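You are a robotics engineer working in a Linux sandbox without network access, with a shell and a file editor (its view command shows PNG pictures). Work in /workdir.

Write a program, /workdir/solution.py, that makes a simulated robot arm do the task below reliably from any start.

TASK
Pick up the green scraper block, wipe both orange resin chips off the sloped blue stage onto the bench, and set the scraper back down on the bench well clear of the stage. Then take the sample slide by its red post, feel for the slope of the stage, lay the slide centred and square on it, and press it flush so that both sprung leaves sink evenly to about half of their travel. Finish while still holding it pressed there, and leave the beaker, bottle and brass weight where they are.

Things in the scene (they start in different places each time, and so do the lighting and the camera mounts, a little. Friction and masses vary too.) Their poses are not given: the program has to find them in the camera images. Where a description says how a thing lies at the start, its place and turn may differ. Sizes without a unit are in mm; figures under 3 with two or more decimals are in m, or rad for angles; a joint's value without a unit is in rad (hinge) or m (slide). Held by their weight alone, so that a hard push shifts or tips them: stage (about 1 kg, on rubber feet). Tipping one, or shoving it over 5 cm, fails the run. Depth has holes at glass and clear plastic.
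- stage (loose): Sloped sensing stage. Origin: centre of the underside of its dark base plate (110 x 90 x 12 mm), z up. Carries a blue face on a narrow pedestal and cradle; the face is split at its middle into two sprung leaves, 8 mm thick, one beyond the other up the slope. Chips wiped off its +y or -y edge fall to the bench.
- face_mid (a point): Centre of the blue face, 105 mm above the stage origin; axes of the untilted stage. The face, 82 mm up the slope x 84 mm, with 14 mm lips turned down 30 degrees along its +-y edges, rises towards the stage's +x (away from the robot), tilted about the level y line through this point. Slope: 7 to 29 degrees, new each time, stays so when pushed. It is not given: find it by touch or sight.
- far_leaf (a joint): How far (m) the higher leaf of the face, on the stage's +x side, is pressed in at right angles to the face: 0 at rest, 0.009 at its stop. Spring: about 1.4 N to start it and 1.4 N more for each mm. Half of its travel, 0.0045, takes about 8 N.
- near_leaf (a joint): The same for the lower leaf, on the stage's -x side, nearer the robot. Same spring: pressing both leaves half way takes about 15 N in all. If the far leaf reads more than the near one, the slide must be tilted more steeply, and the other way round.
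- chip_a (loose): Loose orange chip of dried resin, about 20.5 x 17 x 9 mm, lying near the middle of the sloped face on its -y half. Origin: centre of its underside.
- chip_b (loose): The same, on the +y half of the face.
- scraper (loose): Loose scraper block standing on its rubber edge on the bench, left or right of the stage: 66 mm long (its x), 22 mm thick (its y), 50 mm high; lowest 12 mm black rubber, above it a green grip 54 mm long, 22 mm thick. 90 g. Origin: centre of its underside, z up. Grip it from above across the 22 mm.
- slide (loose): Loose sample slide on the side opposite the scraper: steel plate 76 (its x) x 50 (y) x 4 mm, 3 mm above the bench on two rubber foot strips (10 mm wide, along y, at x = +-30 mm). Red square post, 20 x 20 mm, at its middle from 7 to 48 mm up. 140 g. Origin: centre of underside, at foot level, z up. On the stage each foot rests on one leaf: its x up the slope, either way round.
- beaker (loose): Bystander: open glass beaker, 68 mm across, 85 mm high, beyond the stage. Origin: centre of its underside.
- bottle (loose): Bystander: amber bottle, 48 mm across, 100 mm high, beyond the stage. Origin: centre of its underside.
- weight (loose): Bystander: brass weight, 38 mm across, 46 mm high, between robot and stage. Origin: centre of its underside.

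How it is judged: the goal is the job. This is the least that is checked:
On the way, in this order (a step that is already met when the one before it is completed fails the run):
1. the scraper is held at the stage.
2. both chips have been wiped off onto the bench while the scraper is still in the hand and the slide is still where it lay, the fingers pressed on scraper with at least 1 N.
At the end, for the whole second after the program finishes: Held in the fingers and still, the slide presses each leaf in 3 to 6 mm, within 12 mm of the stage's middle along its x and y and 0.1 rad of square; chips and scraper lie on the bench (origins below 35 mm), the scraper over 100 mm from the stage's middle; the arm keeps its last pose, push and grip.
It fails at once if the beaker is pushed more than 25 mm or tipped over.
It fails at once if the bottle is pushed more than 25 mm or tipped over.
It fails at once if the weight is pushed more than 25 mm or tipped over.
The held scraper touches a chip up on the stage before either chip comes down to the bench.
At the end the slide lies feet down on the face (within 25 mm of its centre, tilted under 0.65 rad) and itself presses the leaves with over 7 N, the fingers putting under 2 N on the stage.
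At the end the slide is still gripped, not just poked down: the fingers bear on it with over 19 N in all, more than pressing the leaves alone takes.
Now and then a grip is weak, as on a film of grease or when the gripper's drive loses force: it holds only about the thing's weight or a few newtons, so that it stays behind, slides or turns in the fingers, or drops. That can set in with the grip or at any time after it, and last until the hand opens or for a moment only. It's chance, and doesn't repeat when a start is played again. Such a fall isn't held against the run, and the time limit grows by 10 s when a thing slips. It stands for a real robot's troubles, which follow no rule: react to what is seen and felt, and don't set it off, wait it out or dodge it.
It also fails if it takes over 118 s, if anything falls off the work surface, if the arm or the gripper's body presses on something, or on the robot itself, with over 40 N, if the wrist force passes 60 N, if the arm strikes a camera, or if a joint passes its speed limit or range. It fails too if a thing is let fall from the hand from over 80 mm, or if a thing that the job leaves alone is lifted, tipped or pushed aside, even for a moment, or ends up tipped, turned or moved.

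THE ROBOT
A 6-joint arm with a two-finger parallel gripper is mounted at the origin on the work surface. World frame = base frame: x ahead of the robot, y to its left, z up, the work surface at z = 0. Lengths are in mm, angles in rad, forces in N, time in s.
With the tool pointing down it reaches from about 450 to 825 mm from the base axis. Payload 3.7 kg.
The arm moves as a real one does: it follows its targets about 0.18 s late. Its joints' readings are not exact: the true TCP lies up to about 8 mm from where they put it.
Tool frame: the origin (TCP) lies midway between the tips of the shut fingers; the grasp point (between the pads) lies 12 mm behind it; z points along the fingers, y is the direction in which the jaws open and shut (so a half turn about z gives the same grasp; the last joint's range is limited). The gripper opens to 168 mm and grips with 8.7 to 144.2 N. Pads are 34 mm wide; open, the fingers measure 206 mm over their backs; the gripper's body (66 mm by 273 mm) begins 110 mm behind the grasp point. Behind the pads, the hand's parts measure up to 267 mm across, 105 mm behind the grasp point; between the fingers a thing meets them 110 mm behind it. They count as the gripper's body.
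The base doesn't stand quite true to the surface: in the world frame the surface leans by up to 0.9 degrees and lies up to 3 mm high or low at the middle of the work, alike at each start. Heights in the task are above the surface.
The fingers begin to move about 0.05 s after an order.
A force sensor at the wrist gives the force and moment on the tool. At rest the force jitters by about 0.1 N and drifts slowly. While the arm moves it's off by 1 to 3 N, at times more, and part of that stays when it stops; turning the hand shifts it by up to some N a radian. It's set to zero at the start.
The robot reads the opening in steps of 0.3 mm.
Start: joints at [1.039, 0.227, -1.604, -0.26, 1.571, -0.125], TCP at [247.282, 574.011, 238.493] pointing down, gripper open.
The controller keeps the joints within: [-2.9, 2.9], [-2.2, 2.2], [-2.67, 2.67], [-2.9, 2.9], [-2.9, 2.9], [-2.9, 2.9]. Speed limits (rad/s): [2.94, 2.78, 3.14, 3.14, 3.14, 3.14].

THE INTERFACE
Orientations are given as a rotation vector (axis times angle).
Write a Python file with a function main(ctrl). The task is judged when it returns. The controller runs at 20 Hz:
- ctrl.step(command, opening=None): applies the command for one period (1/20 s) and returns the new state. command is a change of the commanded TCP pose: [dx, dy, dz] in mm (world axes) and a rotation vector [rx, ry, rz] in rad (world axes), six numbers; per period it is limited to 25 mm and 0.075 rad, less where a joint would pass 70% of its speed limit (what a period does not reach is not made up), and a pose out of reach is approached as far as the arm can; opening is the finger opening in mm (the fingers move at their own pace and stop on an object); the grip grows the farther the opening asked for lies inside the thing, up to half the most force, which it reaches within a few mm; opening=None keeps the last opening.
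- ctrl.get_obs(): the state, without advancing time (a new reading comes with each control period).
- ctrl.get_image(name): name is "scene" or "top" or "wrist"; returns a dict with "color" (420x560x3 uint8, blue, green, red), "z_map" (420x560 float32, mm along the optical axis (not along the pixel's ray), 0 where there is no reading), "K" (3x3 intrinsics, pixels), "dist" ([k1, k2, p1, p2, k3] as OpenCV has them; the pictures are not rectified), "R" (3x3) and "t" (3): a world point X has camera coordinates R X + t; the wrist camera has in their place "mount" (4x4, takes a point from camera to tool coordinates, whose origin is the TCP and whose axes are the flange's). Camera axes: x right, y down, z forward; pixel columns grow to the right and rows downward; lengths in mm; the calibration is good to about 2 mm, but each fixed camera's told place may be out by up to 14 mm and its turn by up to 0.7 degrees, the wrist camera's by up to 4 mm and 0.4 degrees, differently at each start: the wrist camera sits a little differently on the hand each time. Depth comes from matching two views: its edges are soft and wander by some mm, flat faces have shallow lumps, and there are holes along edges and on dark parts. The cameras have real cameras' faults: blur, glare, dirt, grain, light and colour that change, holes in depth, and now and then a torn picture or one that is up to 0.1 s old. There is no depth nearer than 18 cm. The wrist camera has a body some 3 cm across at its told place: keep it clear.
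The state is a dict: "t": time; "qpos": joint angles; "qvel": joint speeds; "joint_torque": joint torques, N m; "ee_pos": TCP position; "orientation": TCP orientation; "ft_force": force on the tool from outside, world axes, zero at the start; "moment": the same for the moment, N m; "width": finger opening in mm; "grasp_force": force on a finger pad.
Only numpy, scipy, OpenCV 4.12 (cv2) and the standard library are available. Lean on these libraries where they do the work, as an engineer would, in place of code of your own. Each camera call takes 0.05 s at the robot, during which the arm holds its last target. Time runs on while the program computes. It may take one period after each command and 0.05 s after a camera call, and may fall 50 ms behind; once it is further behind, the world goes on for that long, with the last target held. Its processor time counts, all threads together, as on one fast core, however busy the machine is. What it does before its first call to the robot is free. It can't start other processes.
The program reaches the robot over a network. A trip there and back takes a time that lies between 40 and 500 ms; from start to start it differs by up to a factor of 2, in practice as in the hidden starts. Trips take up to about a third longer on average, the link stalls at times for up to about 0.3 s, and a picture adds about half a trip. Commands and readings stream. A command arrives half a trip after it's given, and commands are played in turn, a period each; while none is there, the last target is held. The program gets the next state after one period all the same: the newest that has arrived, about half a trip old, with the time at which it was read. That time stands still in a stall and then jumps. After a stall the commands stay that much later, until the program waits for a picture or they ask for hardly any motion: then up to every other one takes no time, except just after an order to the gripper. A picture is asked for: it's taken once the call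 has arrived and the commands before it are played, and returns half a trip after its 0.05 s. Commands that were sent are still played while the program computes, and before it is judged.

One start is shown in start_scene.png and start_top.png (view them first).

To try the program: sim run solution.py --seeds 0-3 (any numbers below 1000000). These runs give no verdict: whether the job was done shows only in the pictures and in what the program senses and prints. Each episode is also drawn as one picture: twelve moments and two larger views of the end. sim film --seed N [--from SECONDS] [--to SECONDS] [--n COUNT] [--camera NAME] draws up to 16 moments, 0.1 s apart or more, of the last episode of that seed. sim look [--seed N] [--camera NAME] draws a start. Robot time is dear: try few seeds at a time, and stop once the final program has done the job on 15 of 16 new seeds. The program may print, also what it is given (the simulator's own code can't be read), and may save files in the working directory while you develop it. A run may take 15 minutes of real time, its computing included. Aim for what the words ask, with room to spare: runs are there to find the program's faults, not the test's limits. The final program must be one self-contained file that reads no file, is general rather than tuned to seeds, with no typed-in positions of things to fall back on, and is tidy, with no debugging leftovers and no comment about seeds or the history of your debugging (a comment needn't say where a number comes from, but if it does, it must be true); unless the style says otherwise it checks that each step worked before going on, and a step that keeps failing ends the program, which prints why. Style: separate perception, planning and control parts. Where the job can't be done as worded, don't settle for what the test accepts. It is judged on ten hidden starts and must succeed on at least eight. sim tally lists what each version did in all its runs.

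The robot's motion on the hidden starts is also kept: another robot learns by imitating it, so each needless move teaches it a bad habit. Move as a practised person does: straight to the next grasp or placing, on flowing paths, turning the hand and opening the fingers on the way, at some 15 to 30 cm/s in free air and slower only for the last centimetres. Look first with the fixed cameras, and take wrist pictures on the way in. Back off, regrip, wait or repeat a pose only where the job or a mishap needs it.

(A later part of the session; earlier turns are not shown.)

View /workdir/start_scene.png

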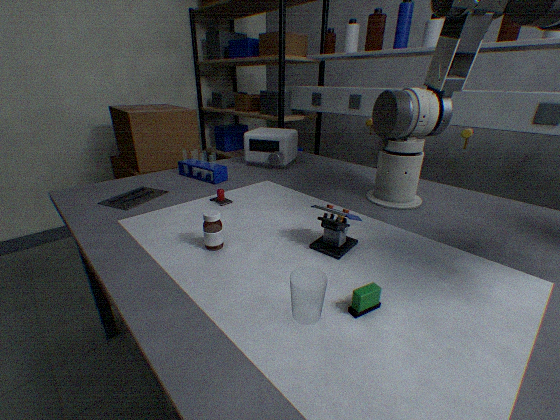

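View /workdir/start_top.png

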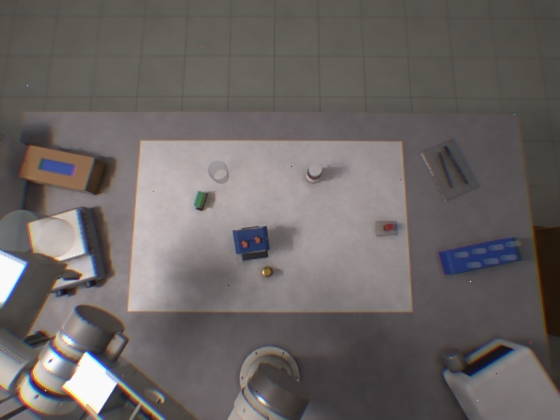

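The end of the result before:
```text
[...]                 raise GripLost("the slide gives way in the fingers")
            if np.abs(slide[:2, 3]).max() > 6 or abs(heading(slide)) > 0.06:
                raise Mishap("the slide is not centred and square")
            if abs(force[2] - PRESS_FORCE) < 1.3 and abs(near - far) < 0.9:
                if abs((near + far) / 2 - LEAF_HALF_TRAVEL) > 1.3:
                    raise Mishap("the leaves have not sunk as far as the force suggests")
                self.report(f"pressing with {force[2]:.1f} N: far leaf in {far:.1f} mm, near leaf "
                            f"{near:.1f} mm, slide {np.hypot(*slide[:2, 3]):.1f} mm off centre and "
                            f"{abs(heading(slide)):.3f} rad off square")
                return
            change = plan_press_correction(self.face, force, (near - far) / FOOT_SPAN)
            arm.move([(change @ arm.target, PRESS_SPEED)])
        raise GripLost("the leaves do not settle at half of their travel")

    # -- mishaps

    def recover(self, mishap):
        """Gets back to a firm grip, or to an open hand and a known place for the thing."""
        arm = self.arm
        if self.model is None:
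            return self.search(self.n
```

```bash
cd /workdir/dev; sed -i 's/^rng=/solution.ELBOW_SPAN0=solution.ELBOW_SPAN\n_r=reachable\ndef reachable(T):\n    solution.ELBOW_SPAN=(172,650);x=_r(T);solution.ELBOW_SPAN=solution.ELBOW_SPAN0;return x\nrng=/' t8.py; python3 t8.py | grep -c "unreach 0.*unreach 0"; cd ..; sed -n '1,/--- planning/p' solution.py
```

```text
25
"""Wipe two chips off a sloped stage with a scraper, then press a slide flush on it.

Parts: geometry and models, perception, planning, control, and the task that joins them.
Lengths are in mm, angles in rad, forces in N. Poses are 4x4 matrices in the world frame.
"""
from dataclasses import dataclass, replace

import cv2
import numpy as np
from scipy.optimize import least_squares
from scipy.spatial import cKDTree
from scipy.spatial.transform import Rotation


class Mishap(Exception):
    """A step did not work; it may be tried again."""


class GripLost(Mishap):
    """The held thing slipped or fell, or the fingers no longer press on it."""


class Failure(Exception):
    """The job cannot be finished."""


# ---------------------------------------------------------------- geometry and models

def frame(x=0.0, y=0.0, z=0.0, yaw=0.0, pitch=0.0, roll=0.0):
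    T = np.eye(4)
    T[:3, :3] = Rotation.from_euler("ZYX", [yaw, pitch, roll]).as_matrix()
    T[:3, 3] = x, y, z
    return T


def rigid(position, rotvec):
    T = frame(*position)
    T[:3, :3] = Rotation.from_rotvec(rotvec).as_matrix()
    return T


def upright(position, normal, yaw):
    """Pose with its z along `normal` and its x heading towards `yaw`."""
    y = np.cross(normal, [np.cos(yaw), np.sin(yaw), 0.0])
    y /= np.linalg.norm(y)
    T = frame(*position)
    T[:3, :3] = np.column_stack([np.cross(y, normal), y, normal])
    return T


def shifted(T, offset):
    return frame(*offset) @ T


def local(T, points):
    return (points - T[:3, 3]) @ T[:3, :3]


def heading(T):
    return np.arctan2(T[1, 0], T[0, 0])


def angle_between(A, B):
    return Rotation.from_matrix(A[:3, :3].T @ B[:3, :3]).magnitude()


def wrap(angle, period=2 * np.pi):
    return (angle + period / 2) % period - period / 2


def disc(centre, radius, height):
    """(x, y, height) points that stand for an upright cylinder."""
    rim = radius * np.exp(2j * np.pi * np.arange(16) / 16)
    xy = complex(*centre[:2]) + np.r_[0, rim[::2] / 2, rim]
    return np.column_stack([xy.real, xy.imag, np.full(len(xy), height)])


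def box(half, *pose, **angles):
    return frame(*pose, **angles), np.array(half, float)


@dataclass(frozen=True)
class Model:
    """A thing in one resting posture: origin under its middle, z up, jaws closing along y.

    The first of its boxes is the part that is gripped.
    """
    name: str
    boxes: tuple
    height: float
    grip_width: float
    grip_height: float
    lean: float = 0.0     # how far the hand best leans back on it
    tipped: float = 0.0   # how far it has toppled, about y
    grip_x: float = 0.0

    def corners(self):
        signs = np.indices((2, 2, 2)).reshape(3, -1).T * 2 - 1
        return np.vstack([(signs * half) @ T[:3, :3].T + T[:3, 3] for T, half in self.boxes])


def toppled_slide(half_across, half_along):
    """The slide resting on an edge of its plate and on its post, which points along x."""
    angle = np.pi - np.arctan2(41, half_across - 10)
    parts = (box((half_across, half_along, 2), z=5), box((10, 10, 20.5), z=27.5))
    tip = frame(pitch=angle) @ frame(z=-7)
    rise = half_across * np.sin(angle)
    lay = frame(x=half_across * np.cos(angle), z=rise) @ tip
    return Model("slide", tuple((lay @ T, half) for T, half in parts), 2 * rise, 2 * half_along,
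                 rise + 8, tipped=angle, grip_x=(half_across - 8) * np.cos(angle) - 2)


# Thin plates are modelled thick, downwards, so that a fit cannot settle on their undersides.
SCRAPER = Model("scraper", (box((27, 11, 19), z=31), box((33, 11, 6), z=6)), 50, 22, 35)
SCRAPER_ON_SIDE = Model("scraper", (box((27, 25, 11), z=11),), 22, 50, 23)
SLIDE = Model("slide", (box((10, 10, 20.5), z=27.5), box((38, 25, 12), z=-5)), 48, 20, 32, 0.2)
POSTURES = {"scraper": (SCRAPER, SCRAPER_ON_SIDE),
            "slide": (SLIDE, toppled_slide(25, 38), toppled_slide(38, 25))}

FACE_HEIGHT = 105.0
FACE_HALF_X, FACE_HALF_Y, LIP_REACH, LIP_ANGLE = 41.0, 42.0, 54.0, np.pi / 6
FACE_BOXES = (box((FACE_HALF_X, FACE_HALF_Y, 8), z=-8),
              box((FACE_HALF_X, 7, 6), y=45.06, z=-8.7, roll=-LIP_ANGLE),
              box((FACE_HALF_X, 7, 6), y=-45.06, z=-8.7, roll=LIP_ANGLE))
BASE_HALF = (55.0, 45.0)
SLOPE_RANGE = np.radians([7.0, 29.0])
LEAF_RATE, LEAF_HALF_TRAVEL, PRESS_FORCE = 1.4, 4.5, 15.0
FOOT_SPAN, PLATE_TOP = 60.0, 7.0
BEAKER_RADIUS, BEAKER_HEIGHT = 34.0, 85.0
GRASP_POINT_DEPTH = 12.0
PAD_CORNERS = np.array([[17.0, 0.0, 0.0], [-17.0, 0.0, 0.0]])
UP = np.array([0.0, 0.0, 1.0])
DOWN = frame(roll=np.pi)


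# ---------------------------------------------------------------- perception

def fit_plane(points, tolerance):
    """Robust plane through points that lie roughly level: (a point on it, upward normal)."""
    if len(points) < 30:
        raise Mishap("too little depth to fit a plane")
    keep = np.ones(len(points), bool)
    for band in (6, 3, 2, 1, 1):
        centre = points[keep].mean(axis=0)
        normal = np.linalg.eigh(np.cov(points[keep].T))[1][:, 0]
        off = np.abs((points - centre) @ normal)
        keep = off < max(band * tolerance, np.median(off))
    return centre, normal * np.sign(normal[2])


def box_distance(points, boxes):
    """Signed distance of points from a union of boxes, and its gradient."""
    best, gradient = np.full(len(points), np.inf), np.zeros_like(points)
    for T, half in boxes:
        q = local(T, points)
        excess = np.abs(q) - half
        outside = np.maximum(excess, 0)
        length = np.linalg.norm(outside, axis=1)
        direction = np.where(length[:, None] > 0, outside / (length[:, None] + 1e-9),
                             np.eye(3)[excess.argmax(axis=1)])
        distance = length + np.minimum(excess.max(axis=1), 0)
        nearer = distance < best
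        best[nearer] = distance[nearer]
        gradient[nearer] = ((direction * np.sign(q)) @ T[:3, :3].T)[nearer]
    return best, gradient


def fit_boxes(points, boxes, T, free=range(6), scales=(10, 10, 6, 6, 4, 4, 3, 3, 2, 2, 2, 2)):
    """Robust registration of a box model to points: (pose, share of points lying on it)."""
    if len(points) < 60:
        raise Mishap("too little depth to fit a model")
    points, free = points[::1 + len(points) // 2000].astype(float), list(free)
    damping = np.diag([1.0, 1.0, 1.0, 400.0, 400.0, 400.0])[np.ix_(free, free)]
    for scale in scales:
        p = local(T, points)
        distance, normal = box_distance(p, boxes)
        J = np.hstack([normal, np.cross(p, normal)])[:, free]
        weighted = J.T / (1 + (distance / scale) ** 2) ** 2
        step = np.zeros(6)
        step[free] = np.linalg.solve(weighted @ J + damping, weighted @ distance)
        T = T @ rigid(step[:3], step[3:])
    return T, np.mean(np.abs(box_distance(local(T, points), boxes)[0]) < 2.5)


def outline(points):
    """Smallest rectangle round points seen from above: (centre, heading of its long side)."""
    centre, size, degrees = cv2.minAreaRect(points[:, :2].astype(np.float32))
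    return np.array(centre), wrap(np.radians(degrees) + (size[0] < size[1]) * np.pi / 2, np.pi)


def opened(mask, pixels):
    kernel = np.ones((pixels, pixels), np.uint8)
    return cv2.morphologyEx(mask.astype(np.uint8), cv2.MORPH_OPEN, kernel) > 0


def grown(mask, pixels):
    return cv2.dilate(mask.astype(np.uint8), np.ones((2 * pixels + 1,) * 2, np.uint8)) > 0


class View:
    """One picture: world points, heights above the bench and colour scores of its pixels."""
    _rays = {}

    def __init__(self, camera, image, tool=None, width=0.0):
        self.tool = tool
        self.K, self.dist = np.array(image["K"], float), np.array(image["dist"], float)
        if tool is None:
            self.camera = frame(*image["t"])
            self.camera[:3, :3] = image["R"]
            self.camera = np.linalg.inv(self.camera)
        else:
            self.camera = tool @ np.array(image["mount"])
        depth = image["z_map"]
        if camera not in self._rays:
            pixels = np.indices(depth.shape, np.float32)[::-1].transpose(1, 2, 0)
            flat = cv2.undistortPoints(pixels.reshape(-1, 1, 2), self.K, self.dist)
            self._rays[camera] = np.dstack([flat.reshape(pixels.shape), np.ones_like(depth)])
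        self.valid = depth > 0
        self._cast(self._rays[camera], depth)
        self._find_bench()
        if tool is not None:
            self._level()
            self._cast(self._rays[camera], depth)
        self.height = (self.points @ self.bench_normal.astype(np.float32)
                       - np.float32(self.bench_point @ self.bench_normal))
        self._score_colours(image["color"])
        self.fingers = np.zeros_like(self.valid) if tool is None else self._finger_mask(width)

    def _cast(self, rays, depth):
        self.eye = self.camera[:3, 3].astype(np.float32)
        self.rays = cv2.transform(rays, self.camera[:3, :3])
        self.points = self.eye + self.rays * depth[..., None]

    def _level(self):
        """Turns the camera about the TCP until the bench is level.

        The tilt seen is mostly an error of the mount and the joint readings, and would give
        false heights to things off to the side.
        """
        tcp = self.tool[:3, 3]
        turn = rigid(tcp, np.cross(self.bench_normal, UP)) @ frame(*-tcp)
        self.camera = turn @ self.camera
        self.bench_point, self.bench_normal = (turn @ np.r_[self.bench_point, 1])[:3], UP

    def _find_bench(self):
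        x, y, z = self.points.transpose(2, 0, 1)
        floor = self.valid & (np.abs(z) < 35) & self.in_work_area(x, y)
        if self.tool is not None:
            floor &= np.hypot(x - self.tool[0, 3], y - self.tool[1, 3]) < 230
        sample = self.points[floor][::11].astype(float)
        self.bench_point, self.bench_normal = fit_plane(sample, 5.0 if self.tool is None else 1.8)
        self.floor = floor

    def _score_colours(self, colour):
        self.colour = cv2.GaussianBlur(colour.astype(np.float32), (0, 0), 0.7)
        self.colour /= np.median(self.colour[self.floor][::11], axis=0)
        b, g, r = cv2.split(self.colour)
        total = b + g + r + 0.15
        self.score = {"stage": (b - r) / total,
                      "scraper": (g - np.maximum(b, r)) / total,
                      "slide": (r - g - 1.5 * np.maximum(g - b, 0)) / total,
                      "chip": (r - b) / total}

    @staticmethod
    def in_work_area(x, y):
        return (x > 250) & (x < 950) & (np.abs(y) < 520)

    def bench_z(self, xy):
        n, p = self.bench_normal, self.bench_point
        return p[2] - (np.asarray(xy)[:2] - p[:2]) @ n[:2] / n[2]

    def bench_at(self, xy, yaw=0.0):
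        return upright((*xy[:2], self.bench_z(xy)), self.bench_normal, yaw)

    def at_height(self, mask, height):
        """Where the rays of some pixels cross a level above the bench."""
        rays = self.rays[mask]
        drop = height - (self.eye - self.bench_point) @ self.bench_normal
        return self.eye + rays * (drop / (rays @ self.bench_normal))[:, None]

    def project(self, points):
        pixels = cv2.projectPoints(local(self.camera, points.reshape(-1, 3)), np.zeros(3),
                                   np.zeros(3), self.K, self.dist)[0]
        return pixels.reshape(points.shape[:-1] + (2,)).astype(np.float32)

    def within(self, T, low, high):
        """Mask of the pixels whose points lie in a box given in the frame T."""
        p = cv2.transform(self.points, np.linalg.inv(T)[:3])
        return self.valid & (cv2.inRange(p, tuple(map(float, low)), tuple(map(float, high))) > 0)

    def _finger_mask(self, width):
        """Mask of the pixels on or next to the fingers."""
        inner, outer = width / 2 - 6, width / 2 + 45
        return (self.within(self.tool, (-30, inner, -120), (26, outer, 6))
                | self.within(self.tool, (-30, -outer, -120), (26, -inner, 6)))


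CLEAR_COLOUR = {"scraper": 0.07, "slide": 0.16}


@dataclass
class Sighting:
    """Rough pose of a thing, and how strongly its colour showed."""
    pose: np.ndarray
    strength: float


def strongest_blob(view, name, allowed, cut=0.4):
    """Mask and peak score of the patch that best shows the colour of the named thing."""
    score = view.score[name] * allowed
    peak = float(cv2.blur(score, (3, 3)).max())
    count, labels = cv2.connectedComponents((score > cut * peak).astype(np.uint8))
    if count < 2:
        raise Mishap(f"the {name} is not in view")
    weight = np.bincount(labels.ravel(), (score ** 2).ravel())[1:]
    blob = labels == 1 + weight.argmax()
    return grown(blob, 3) & (labels > 0), peak


def work_area_pixels(view, level):
    """Pixels that look at the work area, judged at a height above the bench."""
    downward = view.rays[..., 2] < -0.05
    mask = np.zeros_like(downward)
    mask[downward] = view.in_work_area(*view.at_height(downward, level)[:, :2].T)
    return mask


def spot_stage(view):
    """Rough pose of the middle of the stage's face."""
    raised = view.valid & (view.height > 70) & (view.height < 140)
    blob, _ = strongest_blob(view, "stage", raised & work_area_pixels(view, FACE_HEIGHT), 0.25)
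    points = view.points[blob].astype(float)
    _, normal = fit_plane(points, 4.0)
    xy, across = outline(points)
    yaw = wrap(across + np.pi / 2, np.pi)
    slope = np.arcsin(-normal[:2] @ [np.cos(yaw), np.sin(yaw)])
    return frame(*xy, FACE_HEIGHT, yaw, -np.clip(slope, *SLOPE_RANGE))


def plate_heading(view, xy):
    """Heading of the slide's plate: the turn of its outline that best follows picture edges."""
    along = np.linspace(-0.8, 0.8, 7)
    rim = np.array([(38 * s, 25 * t, 3 * s, 0) for s in (-1, 1) for t in along]
                   + [(38 * t, 25 * s, 0, 3 * s) for s in (-1, 1) for t in along])
    yaws = np.radians(np.arange(-90, 90, 5))
    turn = np.exp(1j * yaws)[:, None, None]
    shift = np.array([complex(a, b) for a in (-5, 0, 5) for b in (-5, 0, 5)])[:, None]
    samples = []
    for side in (-1, 1):
        edge = rim[:, :2] + side * rim[:, 2:]
        p = complex(*xy) + shift + turn * (edge[:, 0] + 1j * edge[:, 1])
        points = np.stack([p.real, p.imag, np.full(p.shape, view.bench_z(xy) + 5)], axis=-1)
        pixels = view.project(points).reshape(-1, len(rim), 2)
        samples.append(cv2.remap(view.colour, pixels, None, cv2.INTER_LINEAR))
    contrast = np.sqrt(np.abs(samples[0] - samples[1]).sum(axis=2)).sum(axis=1)
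    return yaws[contrast.argmax() // len(shift)]


def spot_thing(view, name, lookalikes):
    """Rough place of the scraper or the slide on the bench, away from the given points."""
    low = ~view.valid | ((view.height > 8) & (view.height < 65))
    allowed = low & work_area_pixels(view, 35) & (view.score[name] > 0.01)
    if view.tool is not None:
        allowed &= view.valid & ~view.fingers
    places = np.where(view.valid[allowed, None], view.points[allowed], view.at_height(allowed, 35))
    allowed[allowed] = cKDTree(lookalikes[:, :2]).query(places[:, :2])[0] > 40
    blob, peak = strongest_blob(view, name, allowed)
    points = view.at_height(blob, 38) if view.tool is None else view.points[blob]
    xy, yaw = outline(points)
    if name == "slide":
        yaw = plate_heading(view, xy)
    return Sighting(frame(*xy, 0, yaw), peak)


def spot_on_face(view, name, face):
    """Rough place of a thing that was left on the stage's face, or None."""
    mask = view.within(face, (-60, -65, 8), (60, 65, 55)) & (view.score[name] > CLEAR_COLOUR[name])
    mask &= ~view.fingers
    if mask.sum() < 150:
        return None
    xy, yaw = outline(local(face, view.points[mask]))
    return face @ frame(*xy, 0, yaw if name == "scraper" else 0.0)


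def spot_beaker(view):
    """Place of the beaker, whose wall leaves a ring-shaped hole in the depth seen from above."""
    size = BEAKER_RADIUS * view.K[0, 0] / np.linalg.norm(view.eye - view.bench_point)
    radius = np.hypot(*(np.indices((37, 37)) - 18)) / size
    zones = ((radius > 0.6) & (radius < 1.0), radius < 0.25, (radius > 1.35) & (radius < 1.7))
    kernel = sum(gain * zone / zone.sum() for gain, zone in zip((1.0, -0.6, -0.6), zones))
    match = cv2.filter2D((~view.valid).astype(np.float32), -1, kernel)
    match *= work_area_pixels(view, 0) & ~grown(view.valid & (view.height > 70), 2)
    return view.at_height(match == match.max(), BEAKER_HEIGHT / 2)[0]


def spot_obstacles(view):
    """(x, y, height) points of whatever stands in the work area."""
    solid = opened(view.valid & (view.height > 18) & (view.height < 160), 3)
    found = np.column_stack([view.points[solid][:, :2], view.height[solid]])[::3]
    found = found[view.in_work_area(found[:, 0], found[:, 1])]
    return np.vstack([found, disc(spot_beaker(view), BEAKER_RADIUS + 2, BEAKER_HEIGHT)])


def spot_blind(view):
    """Places on the bench where the depth has holes, so that something may stand unseen."""
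    return view.at_height(opened(~view.valid, 5) & work_area_pixels(view, 0), 20)[::5, :2]


def cluster_at(view, above, centre):
    """Points of the raised patch that lies at the pose `centre`."""
    body = opened(above & view.within(centre, (-55, -55, 0), (55, 55, 80)), 3)
    count, labels = cv2.connectedComponents(body.astype(np.uint8))
    middle = body & view.within(centre, (-25, -25, 0), (25, 25, 80))
    return view.points[(np.bincount(labels[middle], minlength=count) > 40)[labels]]


def crest(points):
    """Outline of the highest of some points."""
    return outline(points[points[:, 2] > np.percentile(points[:, 2], 97) - 4])


def stage_foot(view, face):
    """Mask of the pixels that show the stage's base plate and pedestal."""
    foot = view.bench_at(face[:3, 3], heading(face))
    return view.within(foot, (-60, -50, 0), (60, 50, 15)) | view.within(foot, (-42, -40, 0), (42, 40, 80))


def measure_resting(view, name, near, face, on_face):
    """Posture and pose of a thing that lies near a pose, on the bench or on the face."""
    support = near if on_face else view.bench_at(near[:3, 3])
    above = view.within(support, (-90, -90, 3.5), (90, 90, 75)) & ~view.fingers
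    above &= ~stage_foot(view, face)
    blob, peak = strongest_blob(view, name, above)
    coloured = local(support, view.points[blob])
    xy = crest(coloured)[0] if peak > CLEAR_COLOUR[name] / 2 else (0, 0)
    points = cluster_at(view, above, support @ frame(*xy))
    if len(points) < 200:
        raise Mishap(f"the {name} is not in view")
    ridge_xy, ridge_yaw = crest(local(support, points))
    yaws = [outline(p)[1] + turn for p in (local(support, points), coloured) for turn in (0, np.pi / 2)]
    best = 0.7, None, None
    for model in POSTURES[name]:
        starts = ([frame(*ridge_xy, yaw=ridge_yaw + turn) for turn in (-np.pi / 2, np.pi / 2)]
                  if model.tipped else [frame(*xy, yaw=yaw) for yaw in yaws])
        for start in starts:
            pose, share = fit_boxes(points, model.boxes, support @ start, free=(0, 1, 2, 5))
            if share > best[0] and abs(local(support, pose[:3, 3])[2]) < 9:
                best = share, model, pose
            if best[0] > 0.95:
                return best[1:]
    if best[1] is not None:
        return best[1:]
    if name == "scraper" and peak > CLEAR_COLOUR[name]:  # propped on something, or half hidden
        xy, yaw = outline(coloured)
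        raised = max(0.0, np.median(coloured[:, 2]) - SCRAPER_ON_SIDE.height)
        return SCRAPER_ON_SIDE, support @ frame(*xy, raised, yaw)
    raise Mishap(f"what is seen does not match the {name}")


def measure_held(view, model, expected):
    """Pose, in the tool frame, of the thing between the fingers.

    The gripped part gives the first guess, as the face may lie right under the rest.
    """
    pose = view.tool @ expected
    coloured = view.score[model.name] > CLEAR_COLOUR[model.name]
    free = coloured | ~view.fingers
    half = model.boxes[0][1]
    grip = free & view.within(pose, (-half[0] - 30, -half[1] - 8, 10),
                              (half[0] + 30, half[1] + 8, model.height + 16))
    if np.sum(grip & coloured) > 300:
        grip &= coloured
    if grip.sum() < 200:
        raise Mishap(f"the {model.name} is not seen in the fingers")
    x, y, z = local(pose, view.points[grip]).T
    pose = pose @ frame(np.percentile(x, 88) - half[0], np.mean(np.percentile(y, [5, 95])),
                        np.percentile(z, 90) - model.height)
    for scales in ((8, 8, 5, 5, 3, 3, 3), (2, 2, 2, 2)):
        whole = free & view.within(pose, (-42, -28, 3.5), (42, 28, model.height + 8))
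        pose, share = fit_boxes(view.points[whole], model.boxes, pose, scales=scales)
    if share < 0.75:
        raise Mishap(f"the {model.name} has turned in the fingers")
    return np.linalg.inv(view.tool) @ pose


def hand_mask(view, model, held):
    """Mask of the pixels that show the fingers or the thing they hold."""
    mask = view.fingers.copy()
    for T, half in model.boxes:
        mask |= view.within(view.tool @ held @ T, -half - 3, half + 3)
    return grown(mask, 2)


def level_on(T, points, level=0.0):
    """T, tilted and raised so that its plane z = level passes through the points."""
    centre, normal = fit_plane(points.astype(float), 1.3)
    origin = T[:3, 3] + normal * ((centre - T[:3, 3]) @ normal - level)
    return upright(origin, normal, heading(T))


def measure_face(view, guess, hand):
    """Pose of the middle of the stage's face, x up the slope; `hand` masks what is held."""
    region = view.within(guess, (-80, -90, -35), (80, 90, 30)) & ~hand
    blue, _ = strongest_blob(view, "stage", region, 0.25)
    chips = grown(view.score["chip"] > 0.1, 4)
    points = view.points[blue].astype(float)
    flat = local(guess, points)
    middle = (np.percentile(flat, 1, axis=0) + np.percentile(flat, 99, axis=0)) / 2
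    face = level_on(guess @ frame(*middle), points)
    for _ in range(2):
        near = view.within(face, (-50, -62, -12), (50, 62, 5)) & ~hand & ~chips
        face, share = fit_boxes(view.points[near], FACE_BOXES, face, scales=(5, 3, 3, 2, 2, 2))
    inner = view.within(face, (-35, -37, -3), (35, 37, 3)) & ~hand & ~chips
    if share < 0.75 or inner.sum() < 1200:
        raise Mishap("what is seen does not match the stage")
    face = level_on(face, view.points[inner])
    top = view.within(face, (-50, -37, -2), (50, 37, 2)) & ~hand
    low, high = np.percentile(local(face, view.points[top])[:, 0], [0.7, 99.3])
    if abs(high - low - 2 * FACE_HALF_X) < 7:
        face = face @ frame(x=(low + high) / 2)
    return face


def measure_leaves(view, face, hand):
    """How far the (far, near) leaf lies below the face's plane; near is None if it is hidden."""
    p = local(face, view.points[view.within(face, (-36, -51, -17), (36, 51, 3)) & ~hand])
    p = p[(np.abs(p[:, 0]) > 4) & (np.abs(p[:, 1]) > 28)]
    near = p[:, 0] < 0
    if np.sum(~near) < 100:
        raise Mishap("the leaves are not in view")

    def misfit(x):
        lip = np.maximum(0, np.abs(p[:, 1] - x[2]) - FACE_HALF_Y) * np.tan(LIP_ANGLE)
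        return p[:, 2] + lip + np.where(near, x[1], x[0])

    sink = least_squares(misfit, [LEAF_HALF_TRAVEL, LEAF_HALF_TRAVEL, 0.0], loss="soft_l1").x
    return sink[0], sink[1] if near.sum() > 30 else None


def scraper_astray(view, face):
    """Whether the scraper shows off the bench or close to the stage."""
    green = opened(view.valid & ~view.fingers & (view.score["scraper"] > 1.5 * CLEAR_COLOUR["scraper"]), 7)
    if green.sum() < 300:
        return False
    middle = np.median(view.points[green], axis=0)
    return np.median(view.height[green]) > 70 or np.linalg.norm(middle[:2] - face[:2, 3]) < 110


def chips_on_bench(view):
    """(x, y, height) of the low orange things, such as chips, that lie on the bench."""
    low = opened(view.valid & (view.height > 4) & (view.height < 30) & (view.score["chip"] > 0.15), 3)
    return np.column_stack([view.points[low][:, :2], view.height[low]])[::5]


def chips_on_stage(view, face, hand):
    """Points of chips still up on the stage, by their colour or relief, in the face's frame."""
    up = view.within(face, (-55, -70, -45), (55, 70, 22)) & (view.height > 40)
    relief = view.within(face, (-40, -50, 4), (40, 50, 22))
    found = opened(((up & (view.score["chip"] > 0.15)) | relief) & ~hand, 5)
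    return local(face, view.points[found])


# ---------------------------------------------------------------- planning
```

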